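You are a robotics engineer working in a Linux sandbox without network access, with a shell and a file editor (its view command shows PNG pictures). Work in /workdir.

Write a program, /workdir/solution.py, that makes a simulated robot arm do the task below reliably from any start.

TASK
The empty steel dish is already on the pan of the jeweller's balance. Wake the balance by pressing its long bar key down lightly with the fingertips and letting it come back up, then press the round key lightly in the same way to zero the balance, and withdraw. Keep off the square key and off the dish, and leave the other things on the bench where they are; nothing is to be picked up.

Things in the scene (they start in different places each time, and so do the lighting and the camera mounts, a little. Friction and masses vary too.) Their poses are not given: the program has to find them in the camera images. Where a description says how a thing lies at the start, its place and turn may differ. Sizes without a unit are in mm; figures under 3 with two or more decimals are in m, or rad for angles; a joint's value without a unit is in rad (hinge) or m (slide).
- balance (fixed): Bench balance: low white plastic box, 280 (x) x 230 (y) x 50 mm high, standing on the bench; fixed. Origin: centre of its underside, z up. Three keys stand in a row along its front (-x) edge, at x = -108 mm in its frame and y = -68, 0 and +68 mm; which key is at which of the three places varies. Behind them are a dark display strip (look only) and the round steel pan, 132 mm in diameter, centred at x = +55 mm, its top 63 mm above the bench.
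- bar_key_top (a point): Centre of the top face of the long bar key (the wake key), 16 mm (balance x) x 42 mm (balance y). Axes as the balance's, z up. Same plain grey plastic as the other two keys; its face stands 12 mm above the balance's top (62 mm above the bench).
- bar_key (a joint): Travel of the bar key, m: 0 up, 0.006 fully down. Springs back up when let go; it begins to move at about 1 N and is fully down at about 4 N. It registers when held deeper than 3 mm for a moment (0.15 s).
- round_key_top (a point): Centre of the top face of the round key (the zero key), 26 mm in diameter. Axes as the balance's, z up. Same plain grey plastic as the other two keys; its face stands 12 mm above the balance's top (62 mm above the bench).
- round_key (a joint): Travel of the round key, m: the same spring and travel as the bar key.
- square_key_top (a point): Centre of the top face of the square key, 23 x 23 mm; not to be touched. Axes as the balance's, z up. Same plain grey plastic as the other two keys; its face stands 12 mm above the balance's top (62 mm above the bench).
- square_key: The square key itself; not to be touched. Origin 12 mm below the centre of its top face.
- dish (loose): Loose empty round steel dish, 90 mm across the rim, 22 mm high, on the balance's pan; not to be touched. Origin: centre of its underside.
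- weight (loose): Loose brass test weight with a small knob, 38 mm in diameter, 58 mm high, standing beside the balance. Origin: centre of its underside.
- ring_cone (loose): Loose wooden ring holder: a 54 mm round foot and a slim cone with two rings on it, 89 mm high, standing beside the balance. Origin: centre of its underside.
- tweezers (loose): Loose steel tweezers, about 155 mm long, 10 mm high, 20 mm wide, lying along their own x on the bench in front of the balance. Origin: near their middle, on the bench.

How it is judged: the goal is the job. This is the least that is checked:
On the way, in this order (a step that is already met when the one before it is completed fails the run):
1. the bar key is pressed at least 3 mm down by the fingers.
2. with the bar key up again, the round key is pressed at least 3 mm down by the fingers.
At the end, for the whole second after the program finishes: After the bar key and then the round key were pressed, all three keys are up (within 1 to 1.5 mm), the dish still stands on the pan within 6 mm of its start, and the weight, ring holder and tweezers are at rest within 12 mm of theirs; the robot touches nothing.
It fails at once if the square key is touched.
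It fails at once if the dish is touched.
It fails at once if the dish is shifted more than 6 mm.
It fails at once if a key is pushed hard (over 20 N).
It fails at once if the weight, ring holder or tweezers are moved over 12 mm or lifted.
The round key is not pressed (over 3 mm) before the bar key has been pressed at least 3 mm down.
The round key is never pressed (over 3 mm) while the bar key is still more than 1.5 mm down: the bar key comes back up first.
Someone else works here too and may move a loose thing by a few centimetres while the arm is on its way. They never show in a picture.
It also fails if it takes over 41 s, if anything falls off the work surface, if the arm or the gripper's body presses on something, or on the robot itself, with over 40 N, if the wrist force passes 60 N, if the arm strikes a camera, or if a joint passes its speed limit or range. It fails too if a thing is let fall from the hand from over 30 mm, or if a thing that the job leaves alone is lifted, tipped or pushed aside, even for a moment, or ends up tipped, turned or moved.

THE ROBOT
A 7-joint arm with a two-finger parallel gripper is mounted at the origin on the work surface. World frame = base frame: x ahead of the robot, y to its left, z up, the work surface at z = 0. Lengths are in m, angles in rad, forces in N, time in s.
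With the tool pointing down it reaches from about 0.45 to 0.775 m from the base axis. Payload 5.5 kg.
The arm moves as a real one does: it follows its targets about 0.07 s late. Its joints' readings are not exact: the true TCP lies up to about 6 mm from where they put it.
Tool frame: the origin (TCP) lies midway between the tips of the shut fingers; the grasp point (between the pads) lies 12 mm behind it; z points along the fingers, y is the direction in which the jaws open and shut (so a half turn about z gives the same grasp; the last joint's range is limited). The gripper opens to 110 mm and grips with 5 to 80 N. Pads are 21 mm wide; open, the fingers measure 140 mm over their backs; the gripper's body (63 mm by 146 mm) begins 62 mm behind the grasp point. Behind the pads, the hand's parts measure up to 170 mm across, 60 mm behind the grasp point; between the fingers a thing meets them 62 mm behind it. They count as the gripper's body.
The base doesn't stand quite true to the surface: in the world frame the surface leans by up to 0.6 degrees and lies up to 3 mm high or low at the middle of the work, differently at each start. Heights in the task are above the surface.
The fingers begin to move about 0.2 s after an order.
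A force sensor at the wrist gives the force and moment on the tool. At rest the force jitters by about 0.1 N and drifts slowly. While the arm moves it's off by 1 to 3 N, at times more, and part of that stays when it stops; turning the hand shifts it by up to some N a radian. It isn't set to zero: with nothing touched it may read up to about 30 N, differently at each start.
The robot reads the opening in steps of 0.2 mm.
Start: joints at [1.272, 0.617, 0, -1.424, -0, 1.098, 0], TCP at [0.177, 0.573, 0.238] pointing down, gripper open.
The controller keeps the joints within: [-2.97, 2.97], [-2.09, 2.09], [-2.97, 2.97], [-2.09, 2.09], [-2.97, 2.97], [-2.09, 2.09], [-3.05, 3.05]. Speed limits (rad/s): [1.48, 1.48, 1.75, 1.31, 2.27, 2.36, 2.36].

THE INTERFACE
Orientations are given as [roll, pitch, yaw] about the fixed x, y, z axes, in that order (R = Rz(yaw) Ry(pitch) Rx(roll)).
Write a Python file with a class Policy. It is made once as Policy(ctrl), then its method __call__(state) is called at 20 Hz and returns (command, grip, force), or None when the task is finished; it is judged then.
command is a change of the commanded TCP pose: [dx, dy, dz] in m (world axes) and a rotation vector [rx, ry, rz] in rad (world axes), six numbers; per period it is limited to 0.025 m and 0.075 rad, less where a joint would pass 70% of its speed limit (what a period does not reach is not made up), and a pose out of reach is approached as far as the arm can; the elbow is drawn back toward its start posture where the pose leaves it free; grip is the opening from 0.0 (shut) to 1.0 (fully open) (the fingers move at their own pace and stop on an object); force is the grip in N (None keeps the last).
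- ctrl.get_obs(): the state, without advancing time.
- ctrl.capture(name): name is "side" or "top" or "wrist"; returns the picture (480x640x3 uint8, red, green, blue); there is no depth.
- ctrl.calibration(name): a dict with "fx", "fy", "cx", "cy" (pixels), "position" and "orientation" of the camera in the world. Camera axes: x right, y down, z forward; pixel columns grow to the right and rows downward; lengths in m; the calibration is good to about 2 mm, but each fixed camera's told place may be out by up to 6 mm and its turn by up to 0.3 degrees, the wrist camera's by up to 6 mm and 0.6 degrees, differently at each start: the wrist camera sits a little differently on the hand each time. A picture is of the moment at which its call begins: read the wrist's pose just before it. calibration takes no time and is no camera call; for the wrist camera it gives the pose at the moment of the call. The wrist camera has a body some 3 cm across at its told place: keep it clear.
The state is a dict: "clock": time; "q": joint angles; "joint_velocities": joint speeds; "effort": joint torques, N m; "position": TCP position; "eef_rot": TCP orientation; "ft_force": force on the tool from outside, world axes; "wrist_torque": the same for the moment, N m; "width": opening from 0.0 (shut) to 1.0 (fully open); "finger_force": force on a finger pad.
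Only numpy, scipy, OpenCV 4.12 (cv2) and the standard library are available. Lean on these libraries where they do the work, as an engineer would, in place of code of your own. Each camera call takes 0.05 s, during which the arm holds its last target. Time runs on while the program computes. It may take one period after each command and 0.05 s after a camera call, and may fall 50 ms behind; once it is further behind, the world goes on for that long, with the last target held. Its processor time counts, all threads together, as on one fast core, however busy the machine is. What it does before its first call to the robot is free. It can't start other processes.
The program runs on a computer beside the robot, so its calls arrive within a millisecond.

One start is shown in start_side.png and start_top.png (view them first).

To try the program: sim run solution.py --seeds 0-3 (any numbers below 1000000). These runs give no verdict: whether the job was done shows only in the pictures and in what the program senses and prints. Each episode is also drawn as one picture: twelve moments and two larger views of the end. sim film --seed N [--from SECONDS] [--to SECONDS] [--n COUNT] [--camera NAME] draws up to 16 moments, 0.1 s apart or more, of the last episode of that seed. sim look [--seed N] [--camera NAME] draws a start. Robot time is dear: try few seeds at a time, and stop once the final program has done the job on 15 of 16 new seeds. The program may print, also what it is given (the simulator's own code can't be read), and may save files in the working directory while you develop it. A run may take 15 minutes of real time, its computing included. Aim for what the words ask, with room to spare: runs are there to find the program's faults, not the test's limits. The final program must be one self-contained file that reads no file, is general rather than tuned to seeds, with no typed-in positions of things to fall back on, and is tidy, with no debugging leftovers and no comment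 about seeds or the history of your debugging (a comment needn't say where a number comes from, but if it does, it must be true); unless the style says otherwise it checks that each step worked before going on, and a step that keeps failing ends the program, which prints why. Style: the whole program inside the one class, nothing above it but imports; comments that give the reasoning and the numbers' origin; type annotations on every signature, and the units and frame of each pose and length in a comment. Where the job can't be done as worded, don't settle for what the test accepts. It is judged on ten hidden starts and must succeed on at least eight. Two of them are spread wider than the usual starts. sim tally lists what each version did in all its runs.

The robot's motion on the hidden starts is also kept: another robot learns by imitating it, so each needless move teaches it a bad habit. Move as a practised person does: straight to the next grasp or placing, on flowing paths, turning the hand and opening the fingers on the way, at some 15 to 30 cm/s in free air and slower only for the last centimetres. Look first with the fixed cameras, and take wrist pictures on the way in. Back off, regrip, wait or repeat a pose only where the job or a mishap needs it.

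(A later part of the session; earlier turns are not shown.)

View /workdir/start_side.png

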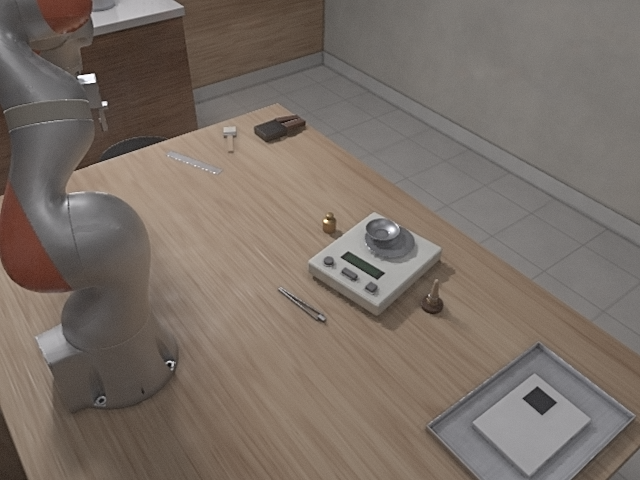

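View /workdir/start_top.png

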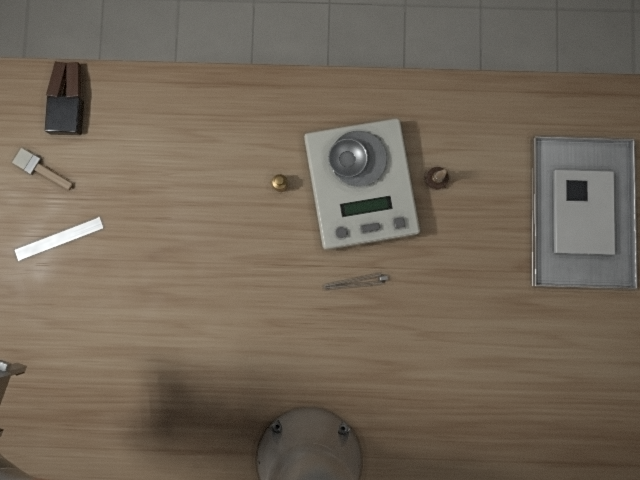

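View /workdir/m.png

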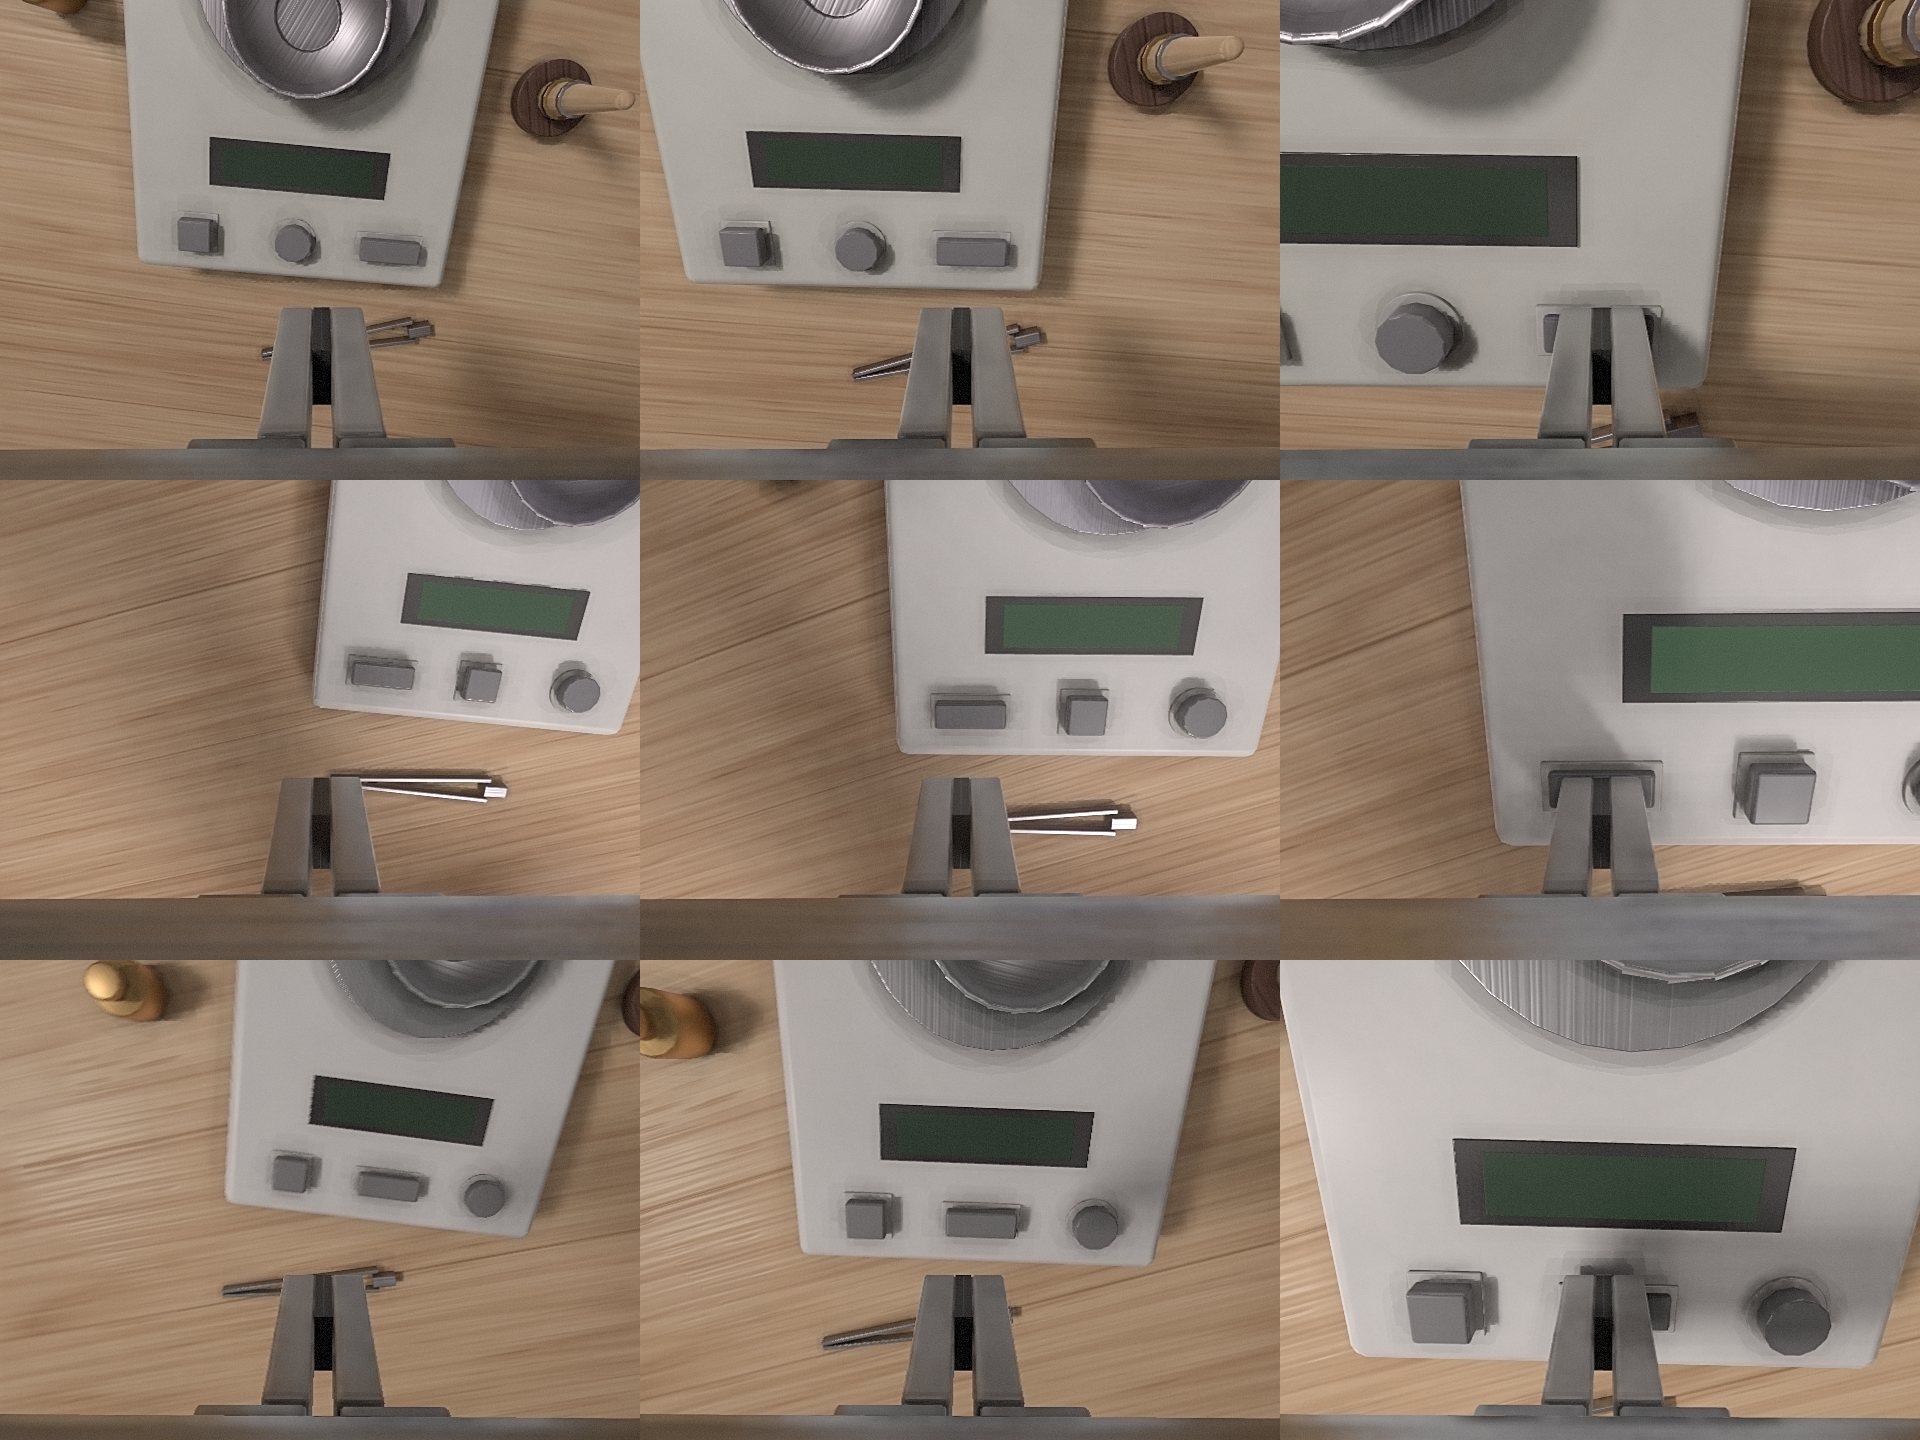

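```bash
cd /workdir; cat > solution.py <<'E'
import itertools
from typing import Any, Generator, Optional

import cv2
import numpy as np
from scipy.interpolate import BPoly
from scipy.ndimage import map_coordinates
from scipy.spatial.transform import Rotation


class Policy:
    """Wakes the balance with its bar key, zeroes it with its round key, and withdraws.

    The top camera finds the balance and the bar key. One wrist picture on the way down places
    the keys against the fingertips and tells round from square. Each key is then pressed with
    the shut fingertips to the middle of its working range, found by feel.

    Lengths are in m, angles in rad, forces in N and times in s. A "pose" is [x, y, z, yaw] in the
    world frame: of the TCP (pointing down), or of the balance's origin. A "camera" is a tuple
    (intrinsics 3x3 in px, rotation 3x3, position), the last two in the frame named where it is
    used. "Edges" are straight pieces of an outline, an array [piece, end, xyz].
    """

    Command = tuple[np.ndarray, float, float]
    Camera = tuple[np.ndarray, np.ndarray, np.ndarray]

    # The balance, in its own frame (m), from the task's description.
    BOX_HALF = (0.140, 0.115)
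    BOX_TOP = 0.050
    PAN_X, PAN_RADIUS = 0.055, 0.066
    KEY_PLACES = np.array([[-0.108, y, 0.062] for y in (-0.068, 0.0, 0.068)])
    BAR_HALF, SQUARE_HALF, ROUND_RADIUS = (0.008, 0.021), (0.0115, 0.0115), 0.013
    # The display strip, in the balance's frame (m), measured in wrist pictures.
    DISPLAY_CENTRE, DISPLAY_HALF = (-0.055, 0.0, 0.051), (0.016, 0.060)

    # A key's spring, from the description: 1 N to start it, 4 N after its 6 mm of travel.
    KEY_PRELOAD, KEY_RATE, KEY_TRAVEL = 1.0, 500.0, 0.006  # N, N/m, m
    # Halfway between registering (3 mm) and the end stop (6 mm). The stop has to be avoided: it
    # measured about 45 N/mm, so half a millimetre into it already passes the 20 N allowed.
    PRESS_DEPTH = 0.0045  # m below the key's top at rest
    HOLD_TIME = 0.25  # s at that depth; a key needs 0.15 s
    HARD_FORCE = 6.0  # N; more than the spring can give, so something solid has been met

    PERIOD = 0.05  # s
    CRUISE, CREEP = 0.28, 0.012  # m/s in free air, and for the last millimetres onto a key
    ACCELERATION = 0.5  # m/s^2
    CREEP_GAP = 0.007  # m above a key's expected top: room to read the force sensor's offset
    LOOK_HEIGHT = 0.17  # m, world z of the TCP: from here the wrist camera sees all three keys
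    GRIP_FORCE = 20.0  # N, keeps the shut fingers together as one tip
    TRIES = 3

    def __init__(self, ctrl: Any) -> None:
        self.ctrl = ctrl
        self.state: dict[str, Any] = {}
        self.pose = np.zeros(4)  # commanded TCP pose
        self.velocity = np.zeros(3)  # commanded TCP velocity, world frame, m/s
        self.balance = np.zeros(4)  # the balance's pose
        self.places: dict[str, int] = {}  # key name -> row of KEY_PLACES
        self.mount_error = np.zeros(3)  # wrist camera's true less its told place, tool frame, m

        angles = np.linspace(0.0, 2.0 * np.pi, 16, endpoint=False)
        self.key_outlines = {  # corners of each top face about its centre, balance axes, m
            "bar": self._rectangle(self.BAR_HALF),
            "square": self._rectangle(self.SQUARE_HALF),
            "round": self.ROUND_RADIUS * np.c_[np.cos(angles), np.sin(angles), 0.0 * angles],
        }
        # The keys are on the side that faces the robot, so half a turn of yaws covers every case.
        self.sketches = [(yaw, self._sketch(yaw)) for yaw in np.radians(np.arange(-90, 91, 4))]
        self.job = self._run()

    def __call__(self, state: dict[str, Any]) -> Optional[Command]:
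        self.state = state
        try:
            return next(self.job, None)
        except RuntimeError as reason:
            print(f"Stopped: {reason}")
            return None

    # ------------------------------------------------------------------ the job

    def _run(self) -> Generator[Command, None, None]:
        self.pose = np.r_[self.state["position"], self.state["eef_rot"][2]]
        if not any(self._find_balance() for _ in range(self.TRIES)):
            raise RuntimeError("the top camera does not show the balance")
        self._check_mount()

        # One swing, level at first and then straight down, with the wrist picture on the way.
        goal = self._over_key("bar")
        corner = self._at_height(goal, self.pose[2] - 0.01)
        for pose in self._plan([corner, corner, goal], self.CREEP):
            if self.state["position"][2] < self.LOOK_HEIGHT:
                break
            yield self._command(pose)
        yield from self._look_at_keys()

        yield from self._work_key("bar")
        yield from self._work_key("round")

        # Straight off the key, then up and a little toward the base, away from the dish.
        away = self.pose + np.r_[-0.04 * self.pose[:2] / np.hypot(*self.pose[:2]), 0.12, 0.0]
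        yield from self._move([self._at_height(self.pose, self.pose[2] + 0.07), away], 0.0)
        yield from self._settle()
        print("Done: the balance is woken and zeroed.")

    def _work_key(self, name: str) -> Generator[Command, None, None]:
        """Goes to a key and presses it. Returns with it still down: the next move lets it up."""
        for _ in range(self.TRIES):
            goal = self._over_key(name)
            if self.pose[2] < goal[2]:
                # From the last key, in an arch that passes some 30 mm over any key between.
                height = goal[2] + 0.035
                controls = [self._at_height(self.pose, height), self._at_height(goal, height)]
            else:
                # From the picture: the descent goes on, bent onto the corrected place.
                third = (self.pose[2] - goal[2]) / 3.0
                ahead = self.velocity / max(np.linalg.norm(self.velocity), 1e-6)
                above = self._at_height(goal, goal[2] + 2.0 * third)
                controls = [self.pose + np.r_[third * ahead, 0.0], above]
            yield from self._move([*controls, goal], self.CREEP)
            if (yield from self._press(name)):
                return
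            yield from self._move([self._at_height(self.pose, self.LOOK_HEIGHT)], 0.0)
            yield from self._settle()
            yield from self._look_at_keys()
        raise RuntimeError(f"the {name} key did not give as a key should in {self.TRIES} tries")

    def _look_at_keys(self) -> Generator[Command, None, None]:
        """Reads the keys from where the hand is; failing that, from higher over the row."""
        for attempt in range(self.TRIES):
            if attempt:
                middle = self._to_world(self.KEY_PLACES[1], self.balance)
                view = np.r_[middle[:2], self.LOOK_HEIGHT + 0.02 * (attempt - 1), self.pose[3]]
                yield from self._move([self.pose + np.r_[0.15 * self.velocity, 0.0], view], 0.0)
                yield from self._settle()
            if self._read_keys():
                return
        raise RuntimeError("the wrist camera cannot tell the keys apart")

    def _press(self, name: str) -> Generator[Command, None, bool]:
        """Creeps onto the key below and holds it at PRESS_DEPTH. True if it felt like a key."""
        expected = self._over_key(name)[2] - self.CREEP_GAP  # world z of the key's top, m
        step = self.CREEP * self.PERIOD
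        # The arm lags its target, and its braking shows in the force for about three periods.
        for _ in range(3):
            yield self._command(self._at_height(self.pose, self.pose[2] - step))

        samples: list[tuple[float, float, float]] = []  # time, world z of the TCP, upward force
        held = 0
        while held * self.PERIOD < self.HOLD_TIME:
            height, force = self.state["position"][2], self.state["ft_force"][2]
            samples.append((self.state["clock"], height, force))
            if force - samples[0][2] > self.HARD_FORCE:
                print(f"{name} key: met something solid")
                yield self._command(self._at_height(self.pose, height + self.KEY_TRAVEL / 2.0))
                return False
            top, offset = self._fit_contact(np.array(samples), expected)
            # The housing is 12 mm below the keys' tops; give up well short of it.
            if top < expected - 0.005 or len(samples) * self.PERIOD > 4.0:
                print(f"{name} key: not felt where it was seen")
                return False
            target = top - self.PRESS_DEPTH
            held = held + 1 if abs(height - target) < 0.0005 else 0
            # Easing into the target keeps the last millimetre slow.
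            change = np.clip(0.5 * (target - self.pose[2]), -step, step)
            yield self._command(self._at_height(self.pose, self.pose[2] + change))

        load = np.mean([sample[2] for sample in samples[-held:]]) - offset
        print(f"{name} key: held {1e3 * (top - height):.1f} mm down with {load:.1f} N; "
              f"its top was {1e3 * (top - expected):+.1f} mm from where it was expected")
        self.balance[2] += top - expected
        # At the 3 mm where it registers, the spring pushes back with 2.5 N.
        return bool(load > self.KEY_PRELOAD + 0.003 * self.KEY_RATE)

    def _fit_contact(self, samples: np.ndarray, expected: float) -> tuple[float, float]:
        """Returns the world z of the key's top (m) and the force sensor's offset (N).

        The sensor wanders too much for a threshold on a 1 N touch, so the whole spring curve (a
        step, then a ramp) is fitted by generalised least squares. The noise figures are rounded
        from readings taken while creeping in free air.
        """
        time, height, force = samples.T
        tops = expected + np.arange(-0.007, 0.006, 0.0001)
        depth = tops[None, :] - height[:, None]
        spring = self.KEY_PRELOAD * np.clip(depth / 0.0003, 0, 1) + self.KEY_RATE * depth.clip(0)
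        wander = 0.3**2 * np.exp(-np.abs(time[:, None] - time[None, :]) / 0.3)
        weight = np.linalg.inv(wander + 0.15**2 * np.eye(len(time)))
        residual = force[:, None] - spring
        offsets = weight.sum(axis=0) @ residual / weight.sum()
        residual -= offsets
        cost = (residual * (weight @ residual)).sum(axis=0) + ((tops - expected) / 0.0015) ** 2
        best = cost.argmin()
        return float(tops[best]), float(offsets[best])

    # ------------------------------------------------------------------ motion

    def _over_key(self, name: str) -> np.ndarray:
        """TCP pose at which the creep onto a key starts.

        The jaws lie along the row, so the shut tips (21 x 30 mm) lie along the bar, and the wrist
        camera is over the display, about 110 mm above the dish's rim at its lowest.
        """
        top = self._to_world(self.KEY_PLACES[self.places[name]], self.balance)
        turn = (self.balance[3] - self.pose[3]) % (2.0 * np.pi) - np.pi
        return np.r_[top[:2], top[2] + self.CREEP_GAP, self.pose[3] + turn]

    @staticmethod
    def _at_height(pose: np.ndarray, height: float) -> np.ndarray:
        """The same TCP pose at another world z (m)."""
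        return np.array([pose[0], pose[1], height, pose[3]])

    def _plan(self, controls: list[np.ndarray], end_speed: float) -> np.ndarray:
        """TCP poses, one a period, along the Bezier curve from the commanded pose by `controls`.

        The curve is drawn in polar coordinates about the base: a straight line from the start
        could cut inside the arm's least reach. `end_speed` is in m/s.
        """
        x, y, z, yaw = np.array([self.pose, *controls]).T
        polar = np.c_[np.hypot(x, y), np.arctan2(y, x), z, yaw]
        radius, bearing, z, yaw = BPoly(polar[:, None], [0, 1])(np.linspace(0, 1, 400)).T
        path = np.c_[radius * np.cos(bearing), radius * np.sin(bearing), z, yaw]

        pieces = np.linalg.norm(np.diff(path[:, :3], axis=0), axis=1)
        done = np.r_[0.0, pieces.cumsum()]
        rising = np.sqrt(self.velocity @ self.velocity + 2.0 * self.ACCELERATION * done)
        # Braking is gentler than starting, so that it hardly shows in the force sensor.
        braking = np.sqrt(end_speed**2 + 1.2 * self.ACCELERATION * (done[-1] - done))
        speed = np.minimum(np.minimum(rising, braking), self.CRUISE)
        times = np.r_[0.0, np.cumsum(2.0 * pieces / (speed[1:] + speed[:-1] + 1e-9))]
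        ticks = np.linspace(0.0, times[-1], max(1, round(times[-1] / self.PERIOD)) + 1)[1:]
        return np.column_stack([np.interp(ticks, times, column) for column in path.T])

    def _move(self, controls: list[np.ndarray], end_speed: float) -> Generator[Command, None, None]:
        """Follows a planned curve and checks that the arm came along."""
        for pose in self._plan(controls, end_speed):
            yield self._command(pose)
        # At the low end speed the arm's lag accounts for 3 mm at most.
        if np.linalg.norm(self.state["position"] - self.pose[:3]) > 0.008:
            raise RuntimeError("the arm did not reach the place it was sent to")

    def _settle(self) -> Generator[Command, None, None]:
        """Lets the arm catch up with its target."""
        for _ in range(3):
            yield self._command(self.pose)

    def _command(self, pose: np.ndarray) -> Command:
        """The order that takes the commanded TCP pose to `pose`, with the fingers shut."""
        change = pose - self.pose
        self.pose, self.velocity = pose, change[:3] / self.PERIOD
        return np.r_[change[:3], 0.0, 0.0, change[3]], 0.0, self.GRIP_FORCE

    # ------------------------------------------------------------------ seeing

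    def _find_balance(self) -> bool:
        """Sets the balance's pose and a first order of the keys from the top camera."""
        camera = self._camera("top")
        # White plastic stands out best from the wooden bench in the blue channel.
        blue = self.ctrl.capture("top")[..., 2].astype(np.float32)
        centre, half = np.array([0.65, 0.0, self.BOX_TOP, 0.0]), (0.40, 0.65)  # covers the reach
        bench = self._rectify(cv2.GaussianBlur(blue, (0, 0), 0.8), camera, centre, half, 0.004)
        matches = []
        for yaw, sketch in self.sketches:
            _, score, _, cell = cv2.minMaxLoc(cv2.matchTemplate(bench, sketch, cv2.TM_CCOEFF_NORMED))
            xy = centre[:2] - half + 0.004 * (np.array(cell) + sketch.shape[0] // 2)
            matches.append((score, *xy, 0.0, yaw))
        score, *pose = max(matches)
        if score < 0.5:
            return False
        span = (0.006, 0.006, 0.0, 0.05)
        self.balance, _ = self._align(blue, camera, self._balance_edges(), np.array(pose), span)

        # A key is only some 12 px wide here: enough to steer for the bar, not to press by.
        self.places, _ = self._order_keys(blue, camera, self.balance)
        return True

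    def _check_mount(self) -> None:
        """Measures the wrist camera's mounting error on the open fingers' pads."""
        intrinsics, rotation, position = self._camera("wrist")
        state = self.ctrl.get_obs()
        red = self.ctrl.capture("wrist")[..., 0].astype(np.float32)  # dark pads on reddish wood
        to_tool = Rotation.from_euler("xyz", state["eef_rot"]).as_matrix().T
        camera = intrinsics, to_tool @ rotation, to_tool @ (position - state["position"])
        # The three edges of each finger that stand against the bench, tool frame, m. The 21 mm
        # width and 110 mm opening are given; the other two lengths are read off wrist pictures.
        y = 0.055 * state["width"]
        corners = np.array([[-0.0105, y + 0.0115, 0.0], [-0.0105, y, 0.0],
                            [0.0105, y, 0.0], [0.0105, y, -0.026]])
        edges = self._edges(corners)[:3]
        edges = np.concatenate([edges, edges * [1.0, -1.0, 1.0]])
        shift, support = self._align(red, camera, edges, np.zeros(4), (0.009, 0.009, 0.009, 0.0))
        if support > 0.2:
            self.mount_error = -shift[:3]
        else:
            print("The pads are not clear in the wrist picture; using the told camera place.")

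    def _read_keys(self) -> bool:
        """Corrects the balance's pose and the keys' order from a wrist picture, if it is clear.

        Measured from the hand, the pose is free of the top camera's and the joints' errors.
        """
        intrinsics, rotation, position = self._camera("wrist")
        hand = Rotation.from_euler("xyz", self.ctrl.get_obs()["eef_rot"])
        camera = intrinsics, rotation, position + hand.apply(self.mount_error)
        blue = self.ctrl.capture("wrist")[..., 2].astype(np.float32)
        span = (0.018, 0.018, 0.010, 0.02)  # the stated errors of the top camera, arm and bench
        pose, support = self._align(blue, camera, self._balance_edges(), self.balance, span)
        places, margin = self._order_keys(blue, camera, pose)
        if support < 0.2 or margin < 0.1:
            print(f"Unclear wrist picture (outline {support:.2f}, key shapes {margin:.2f})")
            return False
        self.balance, self.places = pose, places
        return True

    def _order_keys(self, image: np.ndarray, camera: Camera,
                    balance: np.ndarray) -> tuple[dict[str, int], float]:
        """The likeliest order of the keys, and its lead in score over the next likeliest."""
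        gradient = self._gradient(image, 1.0)
        nudges = np.array(list(itertools.product(*[np.linspace(-0.0015, 0.0015, 7)] * 2, [0], [0])))
        score = {}
        for (name, outline), place in itertools.product(self.key_outlines.items(), range(3)):
            edges = self._edges(outline + self.KEY_PLACES[place])
            score[name, place] = self._support(gradient, camera, edges, balance + nudges).max()
        orders = [dict(zip(self.key_outlines, order)) for order in itertools.permutations(range(3))]
        totals = np.array([sum(score[item] for item in order.items()) for order in orders])
        second, best = totals.argsort()[-2:]
        return orders[best], float(totals[best] - totals[second])

    def _align(self, image: np.ndarray, camera: Camera, edges: np.ndarray, guess: np.ndarray,
               span: tuple[float, float, float, float]) -> tuple[np.ndarray, float]:
        """The pose near `guess` at which `edges` best lie on the picture's, and their support.

        `guess`, the result and `span` (the search to either side) are poses in the camera's
        parent frame. A wide grid on a blurred picture is followed by ever finer ones.
        """
        pose, reach = guess, np.array(span)
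        sharp = self._gradient(image, 1.0)
        levels = [(self._gradient(image, 2.5), (13, 13, 7, 1)), *[(sharp, (5, 5, 5, 3))] * 6]
        for gradient, counts in levels:
            axes = [np.linspace(-r, r, n) if r and n > 1 else [0.0] for r, n in zip(reach, counts)]
            poses = pose + np.stack(np.meshgrid(*axes), axis=-1).reshape(-1, 4)
            support = self._support(gradient, camera, edges, poses)
            pose = poses[support.argmax()]
            reach = reach * np.minimum(1.0, 2.5 / np.array(counts)).clip(0.25).clip(max=[.6,.6,.6,.7] if counts[3]>1 else 1)
        return pose, float(support.max())

    def _support(self, gradient: np.ndarray, camera: Camera, edges: np.ndarray,
                 poses: np.ndarray) -> np.ndarray:
        """For each pose of an outline, the contrast across its edges in the picture.

        The square root lets many fair edges outvote one very strong one.
        """
        intrinsics, rotation, position = camera
        along = np.linspace(0.15, 0.85, 5)[:, None, None]
        points = edges[:, 0] + along * (edges[:, 1] - edges[:, 0])
        turns = Rotation.from_euler("z", poses[:, 3]).as_matrix()
        world = points.reshape(-1, 3) @ turns.transpose(0, 2, 1) + poses[:, None, :3]
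        rays = (world - position) @ (rotation @ intrinsics.T)
        pixels = (rays[..., :2] / rays[..., 2:]).astype(np.float32)
        found = cv2.remap(gradient, pixels, None, cv2.INTER_LINEAR)
        found = found.reshape(len(poses), *points.shape[:2], 2).mean(axis=1)
        pixels = pixels.reshape(len(poses), *points.shape[:2], 2)
        run = pixels[:, -1] - pixels[:, 0]
        across = found[..., 0] * run[..., 1] - found[..., 1] * run[..., 0]
        return np.sqrt(np.abs(across) / np.linalg.norm(run, axis=-1)).mean(axis=1)

    @staticmethod
    def _gradient(image: np.ndarray, blur: float) -> np.ndarray:
        """Gradient [row, column, xy] per px of log brightness, which the lighting hardly alters."""
        smooth = cv2.GaussianBlur(np.log(image + 10.0), (0, 0), blur)
        return cv2.merge([cv2.Sobel(smooth, cv2.CV_32F, dx, 1 - dx, scale=1 / 8) for dx in (1, 0)])

    def _camera(self, name: str) -> Camera:
        """A camera as told, in the world frame."""
        told = self.ctrl.calibration(name)
        intrinsics = np.array([[told["fx"], 0, told["cx"]], [0, told["fy"], told["cy"]], [0, 0, 1]])
        rotation = Rotation.from_euler("xyz", told["orientation"]).as_matrix()
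        return intrinsics, rotation, np.asarray(told["position"])

    @staticmethod
    def _rectify(image: np.ndarray, camera: Camera, centre: np.ndarray,
                 half: tuple[float, float], cell: float) -> np.ndarray:
        """The level plane about the pose `centre` seen from above, x along the columns.

        `half` is half its extent in x and y and `cell` the side of one pixel, both in m.
        """
        intrinsics, rotation, position = camera
        axes = Rotation.from_euler("z", centre[3]).as_matrix()[:, :2]
        plane = np.c_[cell * axes, centre[:3] - axes @ half - position]
        size = [round(2.0 * side / cell) + 1 for side in half]
        return cv2.warpPerspective(image, intrinsics @ rotation.T @ plane, size,
                                   flags=cv2.INTER_LINEAR | cv2.WARP_INVERSE_MAP,
                                   borderMode=cv2.BORDER_REPLICATE)

    # ------------------------------------------------------------------ the balance's shape

    def _sketch(self, yaw: float) -> np.ndarray:
        """The balance from above in 4 mm cells, in rough shades of the top camera's blue."""
        world_x, world_y = np.meshgrid(*[np.linspace(-0.16, 0.16, 161)] * 2)
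        x = world_x * np.cos(yaw) + world_y * np.sin(yaw)
        y = world_y * np.cos(yaw) - world_x * np.sin(yaw)
        shade = np.full(x.shape, 0.55, np.float32)
        shade[(abs(x) < self.BOX_HALF[0]) & (abs(y) < self.BOX_HALF[1])] = 1.0
        shade[np.hypot(x - self.PAN_X, y) < self.PAN_RADIUS] = 0.75
        shade[(abs(x - self.DISPLAY_CENTRE[0]) < self.DISPLAY_HALF[0])
              & (abs(y) < self.DISPLAY_HALF[1])] = 0.2
        for key_x, key_y, _ in self.KEY_PLACES:
            shade[np.hypot(x - key_x, y - key_y) < self.ROUND_RADIUS] = 0.65
        return cv2.GaussianBlur(shade, (0, 0), 1.0)[::2, ::2].copy()

    def _balance_edges(self) -> np.ndarray:
        """The display's outline in the balance's frame: the sharpest and darkest on it."""
        return self._edges(self._rectangle(self.DISPLAY_HALF) + self.DISPLAY_CENTRE)

    @staticmethod
    def _rectangle(half: tuple[float, float]) -> np.ndarray:
        """Corners of a level rectangle about the origin; `half` is half its x and y sides, m."""
        return np.array([[1, 1, 0], [-1, 1, 0], [-1, -1, 0], [1, -1, 0]]) * [*half, 0.0]

    @staticmethod
    def _edges(corners: np.ndarray) -> np.ndarray:
        """The edges of the closed outline through `corners`, in their frame."""
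        return np.stack([corners, np.roll(corners, -1, axis=0)], axis=1)

    @staticmethod
    def _to_world(point: np.ndarray, pose: np.ndarray) -> np.ndarray:
        """A point (m) in the frame at `pose`, in the world frame."""
        return Rotation.from_euler("z", pose[3]).apply(point) + pose[:3]
E
cat > off.py <<'E'
import pickle,numpy as np,cv2,sys,time
from solution import Policy
from scipy.optimize import minimize
from scipy.spatial.transform import Rotation as Ro
np.set_printoptions(precision=2,suppress=True,linewidth=150)
class C:
    def set(s,p):s.p=p
    def get_obs(s):return s.p[1]
    def calibration(s,n):return s.p[2]
    def capture(s,n):return s.p[3]
if __name__=='__main__':
  c=C();P=Policy(c);out=[]
  for k,truth in ((2,61.65),(3,57.15),(4,59.35)):
    log,pics=pickle.load(open(f'data/p{k}.pkl','rb'))
    truth=min(s['position'][2] for s,_ in log)*1e3+.7+6
    t=time.process_time();c.set(pics[0]);P._find_balance();t1=time.process_time();c.set(pics[1]);P._check_mount();t2=time.process_time()
    print('top',P.balance*1e3,P.places,'mount',P.mount_error*1e3,t1-t,t2-t1);b0=P.balance.copy()
    for p in pics[2:4]:
        c.set(p);P.balance=b0.copy();t=time.process_time();ok=P._read_keys();t=time.process_time()-t
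        print(ok,P.balance*1e3,P.places,'ztop',P.balance[2]*1e3+62,'truth',truth,round(t,3))
        K,R,pos=P._camera('wrist');cam=K,R,pos+Ro.from_euler('xyz',p[1]['eef_rot']).apply(P.mount_error)
        print('  order',P._order_keys(p[3][...,2].astype('f4'),cam,P.balance))
        big=cv2.resize(p[3][...,::-1],None,fx=3,fy=3,interpolation=cv2.INTER_CUBIC)
        E=[P._balance_edges(),P._edges(P._rectangle(P.BOX_HALF)+[0,0,.05])]+[P._edges(P.key_outlines[n]+P.KEY_PLACES[i]) for n,i in P.places.items()]
        for e in np.concatenate(E):
            for u in np.linspace(0,1,int(np.linalg.norm(e[0]-e[1])/.003)+2):
                r=K@R.T@(P._to_world(e[0]*u+e[1]*(1-u),P.balance)-cam[2]);q=r[:2]/r[2]
                cv2.circle(big,tuple(np.round(q*3+1).astype(int)),1,(0,0,255),-1)
        if p is pics[3]:out.append(big[330:930])
  cv2.imwrite('m.png',np.vstack(out))
E
python3 off.py
```

View /workdir/m.png

```text
top [654.28 -30.06   0.    55.05] {'bar': 0, 'square': 2, 'round': 1} mount [ 1.11 -0.14  2.6 ] 0.05744380699999985 0.010199752000000117
Unclear wrist picture (outline 0.62, key shapes 0.08)
False [654.28 -30.06   0.    55.05] {'bar': 0, 'square': 2, 'round': 1} ztop 62.0 truth 57.097711308315716 0.016
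  order ({'bar': 0, 'square': 2, 'round': 1}, 0.07343578338623047)
Unclear wrist picture (outline 0.58, key shapes 0.05)
False [654.28 -30.06   0.    55.05] {'bar': 0, 'square': 2, 'round': 1} ztop 62.0 truth 57.097711308315716 0.018
  order ({'bar': 0, 'square': 2, 'round': 1}, 0.034918785095214844)
top [ 659.55  -29.92    0.   -337.15] {'bar': 2, 'square': 1, 'round': 0} mount [ 1.22 -0.14 -4.56] 0.047326215000000005 0.006755988000000102
Unclear wrist picture (outline 0.51, key shapes 0.08)
False [ 659.55  -29.92    0.   -337.15] {'bar': 2, 'square': 1, 'round': 0} ztop 62.0 truth 61.61197286061807 0.011
  order ({'bar': 2, 'square': 1, 'round': 0}, 0.06909960508346558)
Unclear wrist picture (outline 0.53, key shapes 0.07)
False [ 659.55  -29.92    0.   -337.15] {'bar': 2, 'square': 1, 'round': 0} ztop 62.0 truth 61.61197286061807 0.013
  order ({'bar': 2, 'square': 1, 'round': 0}, 0.0313991904258728)
top [ 641.38   28.47    0.   -314.16] {'bar': 1, 'square': 2, 'round': 0} mount [-4.04  0.56 -0.45] 0.0436216009999999 0.0060745369999999355
Unclear wrist picture (outline 0.59, key shapes 0.10)
False [ 641.38   28.47    0.   -314.16] {'bar': 1, 'square': 2, 'round': 0} ztop 62.0 truth 59.280897781486566 0.01
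  order ({'bar': 2, 'square': 1, 'round': 0}, 0.01090306043624878)
Unclear wrist picture (outline 0.63, key shapes 0.10)
False [ 641.38   28.47    0.   -314.16] {'bar': 1, 'square': 2, 'round': 0} ztop 62.0 truth 59.280897781486566 0.012
  order ({'bar': 0, 'square': 1, 'round': 2}, 0.011908650398254395)
```

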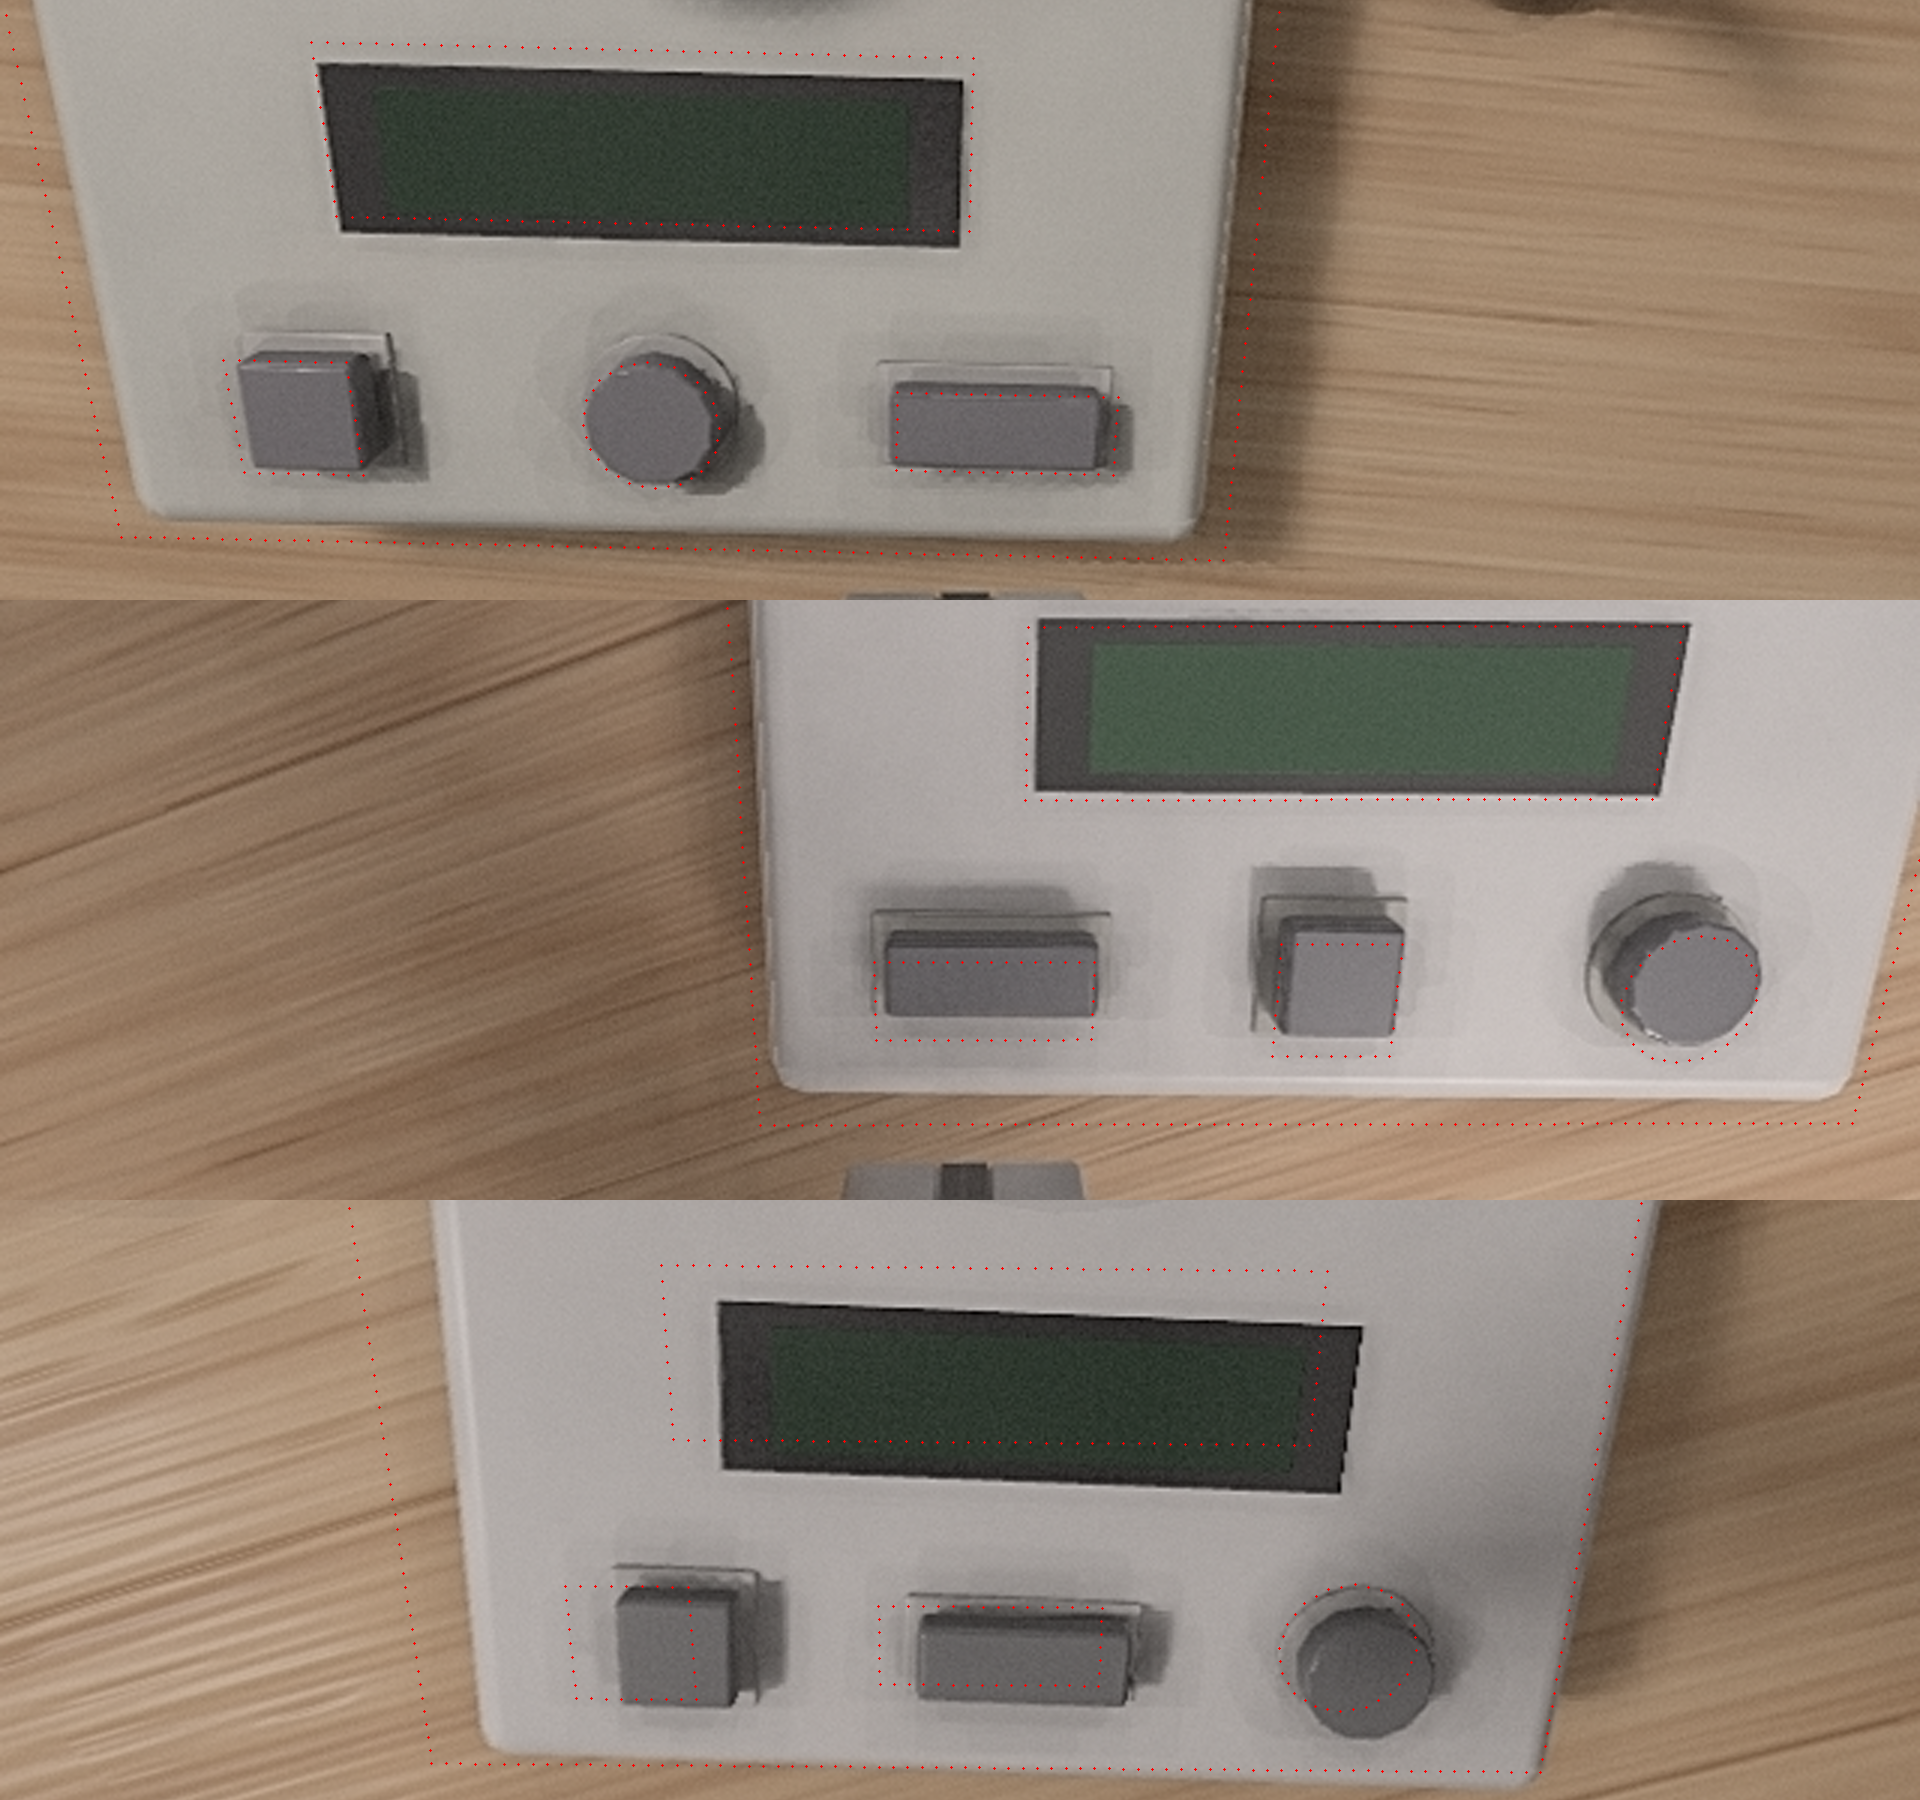

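```bash
cd /workdir; cat > meas.py <<'E'
from off import *
c=C();P=Policy(c)
for k in (2,3,4):
    log,pics=pickle.load(open(f'data/p{k}.pkl','rb'))
    truth=min(s['position'][2] for s,_ in log)*1e3+.7+6
    c.set(pics[0]);P._find_balance();c.set(pics[1]);P._check_mount();b0=P.balance.copy()
    for p in pics[2:4]:
        c.set(p);K,R,pos=P._camera('wrist');cam=K,R,pos+Ro.from_euler('xyz',p[1]['eef_rot']).apply(P.mount_error)
        im=p[3][...,2].astype('f4');g=P._gradient(im,1.)
        b,s=P._align(im,cam,P._balance_edges(),b0,(.018,.018,.01,.02))
        E=np.concatenate([P._edges(P.key_outlines[n]+P.KEY_PLACES[i])[::(2 if n=='round' else 1)] for n,i in P.places.items()])
        bk,sk=P._align(im,cam,E,b,(.005,.005,.006,.01))
        print('disp',b*1e3,'keys',bk*1e3,round(sk,2),'truth z',truth-62)
        # display sides at true height
        bt=bk.copy();
        for ref in (bk,):
          def f(v):
            v=v*1e-3
            e=P._edges(np.array([[v[0],v[2],.051],[v[1],v[2],.051],[v[1],v[3],.051],[v[0],v[3],.051]]))
            return -P._support(g,cam,e,ref[None])[0]
          ctr=(Ro.from_euler('z',-ref[3]).apply(P._to_world(np.array(P.DISPLAY_CENTRE),b)-ref[:3]))*1e3
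          x0=np.array([ctr[0]+16,ctr[0]-16,ctr[1]+60,ctr[1]-60])
          for j in range(4):
              a=np.arange(-3,3,.05);x0[j]+=a[np.argmin([f(x0+np.eye(4)[j]*d) for d in a])]
          print('    ',x0,'cx',x0[:2].mean().round(2),'size',(x0[0]-x0[1]).round(2),(x0[2]-x0[3]).round(2))
E
python3 meas.py
```

```text
disp [649.52 -28.52  -4.8   56.67] keys [650.21 -28.4   -8.25  49.67] 0.28 truth z -4.902288691684284
     [-39.74 -72.59  60.44 -61.01] cx -56.17 size 32.85 121.45
disp [650.09 -28.52  -4.35  56.79] keys [651.33 -27.51  -7.45  56.79] 0.29 truth z -4.902288691684284
     [-40.65 -73.    60.67 -60.93] cx -56.82 size 32.35 121.6
disp [ 659.91  -32.15   -0.1  -343.15] keys [ 659.87  -34.22   -3.76 -343.15] 0.27 truth z -0.3880271393819328
     [-39.61 -72.01  61.26 -60.34] cx -55.81 size 32.4 121.6
disp [ 660.05  -32.08   -0.6  -340.49] keys [ 661.81  -34.71   -1.3  -357.49] 0.26 truth z -0.3880271393819328
     [-41.57 -73.72  60.81 -59.64] cx -57.64 size 32.15 120.45
disp [ 629.09   19.45   -5.9  -343.36] keys [ 632.14   19.95   -2.24 -346.79] 0.24 truth z -2.7191022185134344
     [-41.34 -73.19  58.3  -59.9 ] cx -57.27 size 31.85 118.2
disp [ 630.22   21.27   -3.82 -344.82] keys [ 631.74   20.64   -5.79 -344.82] 0.29 truth z -2.7191022185134344
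     [-40.74 -73.24  60.43 -60.57] cx -56.99 size 32.5 121.0
```

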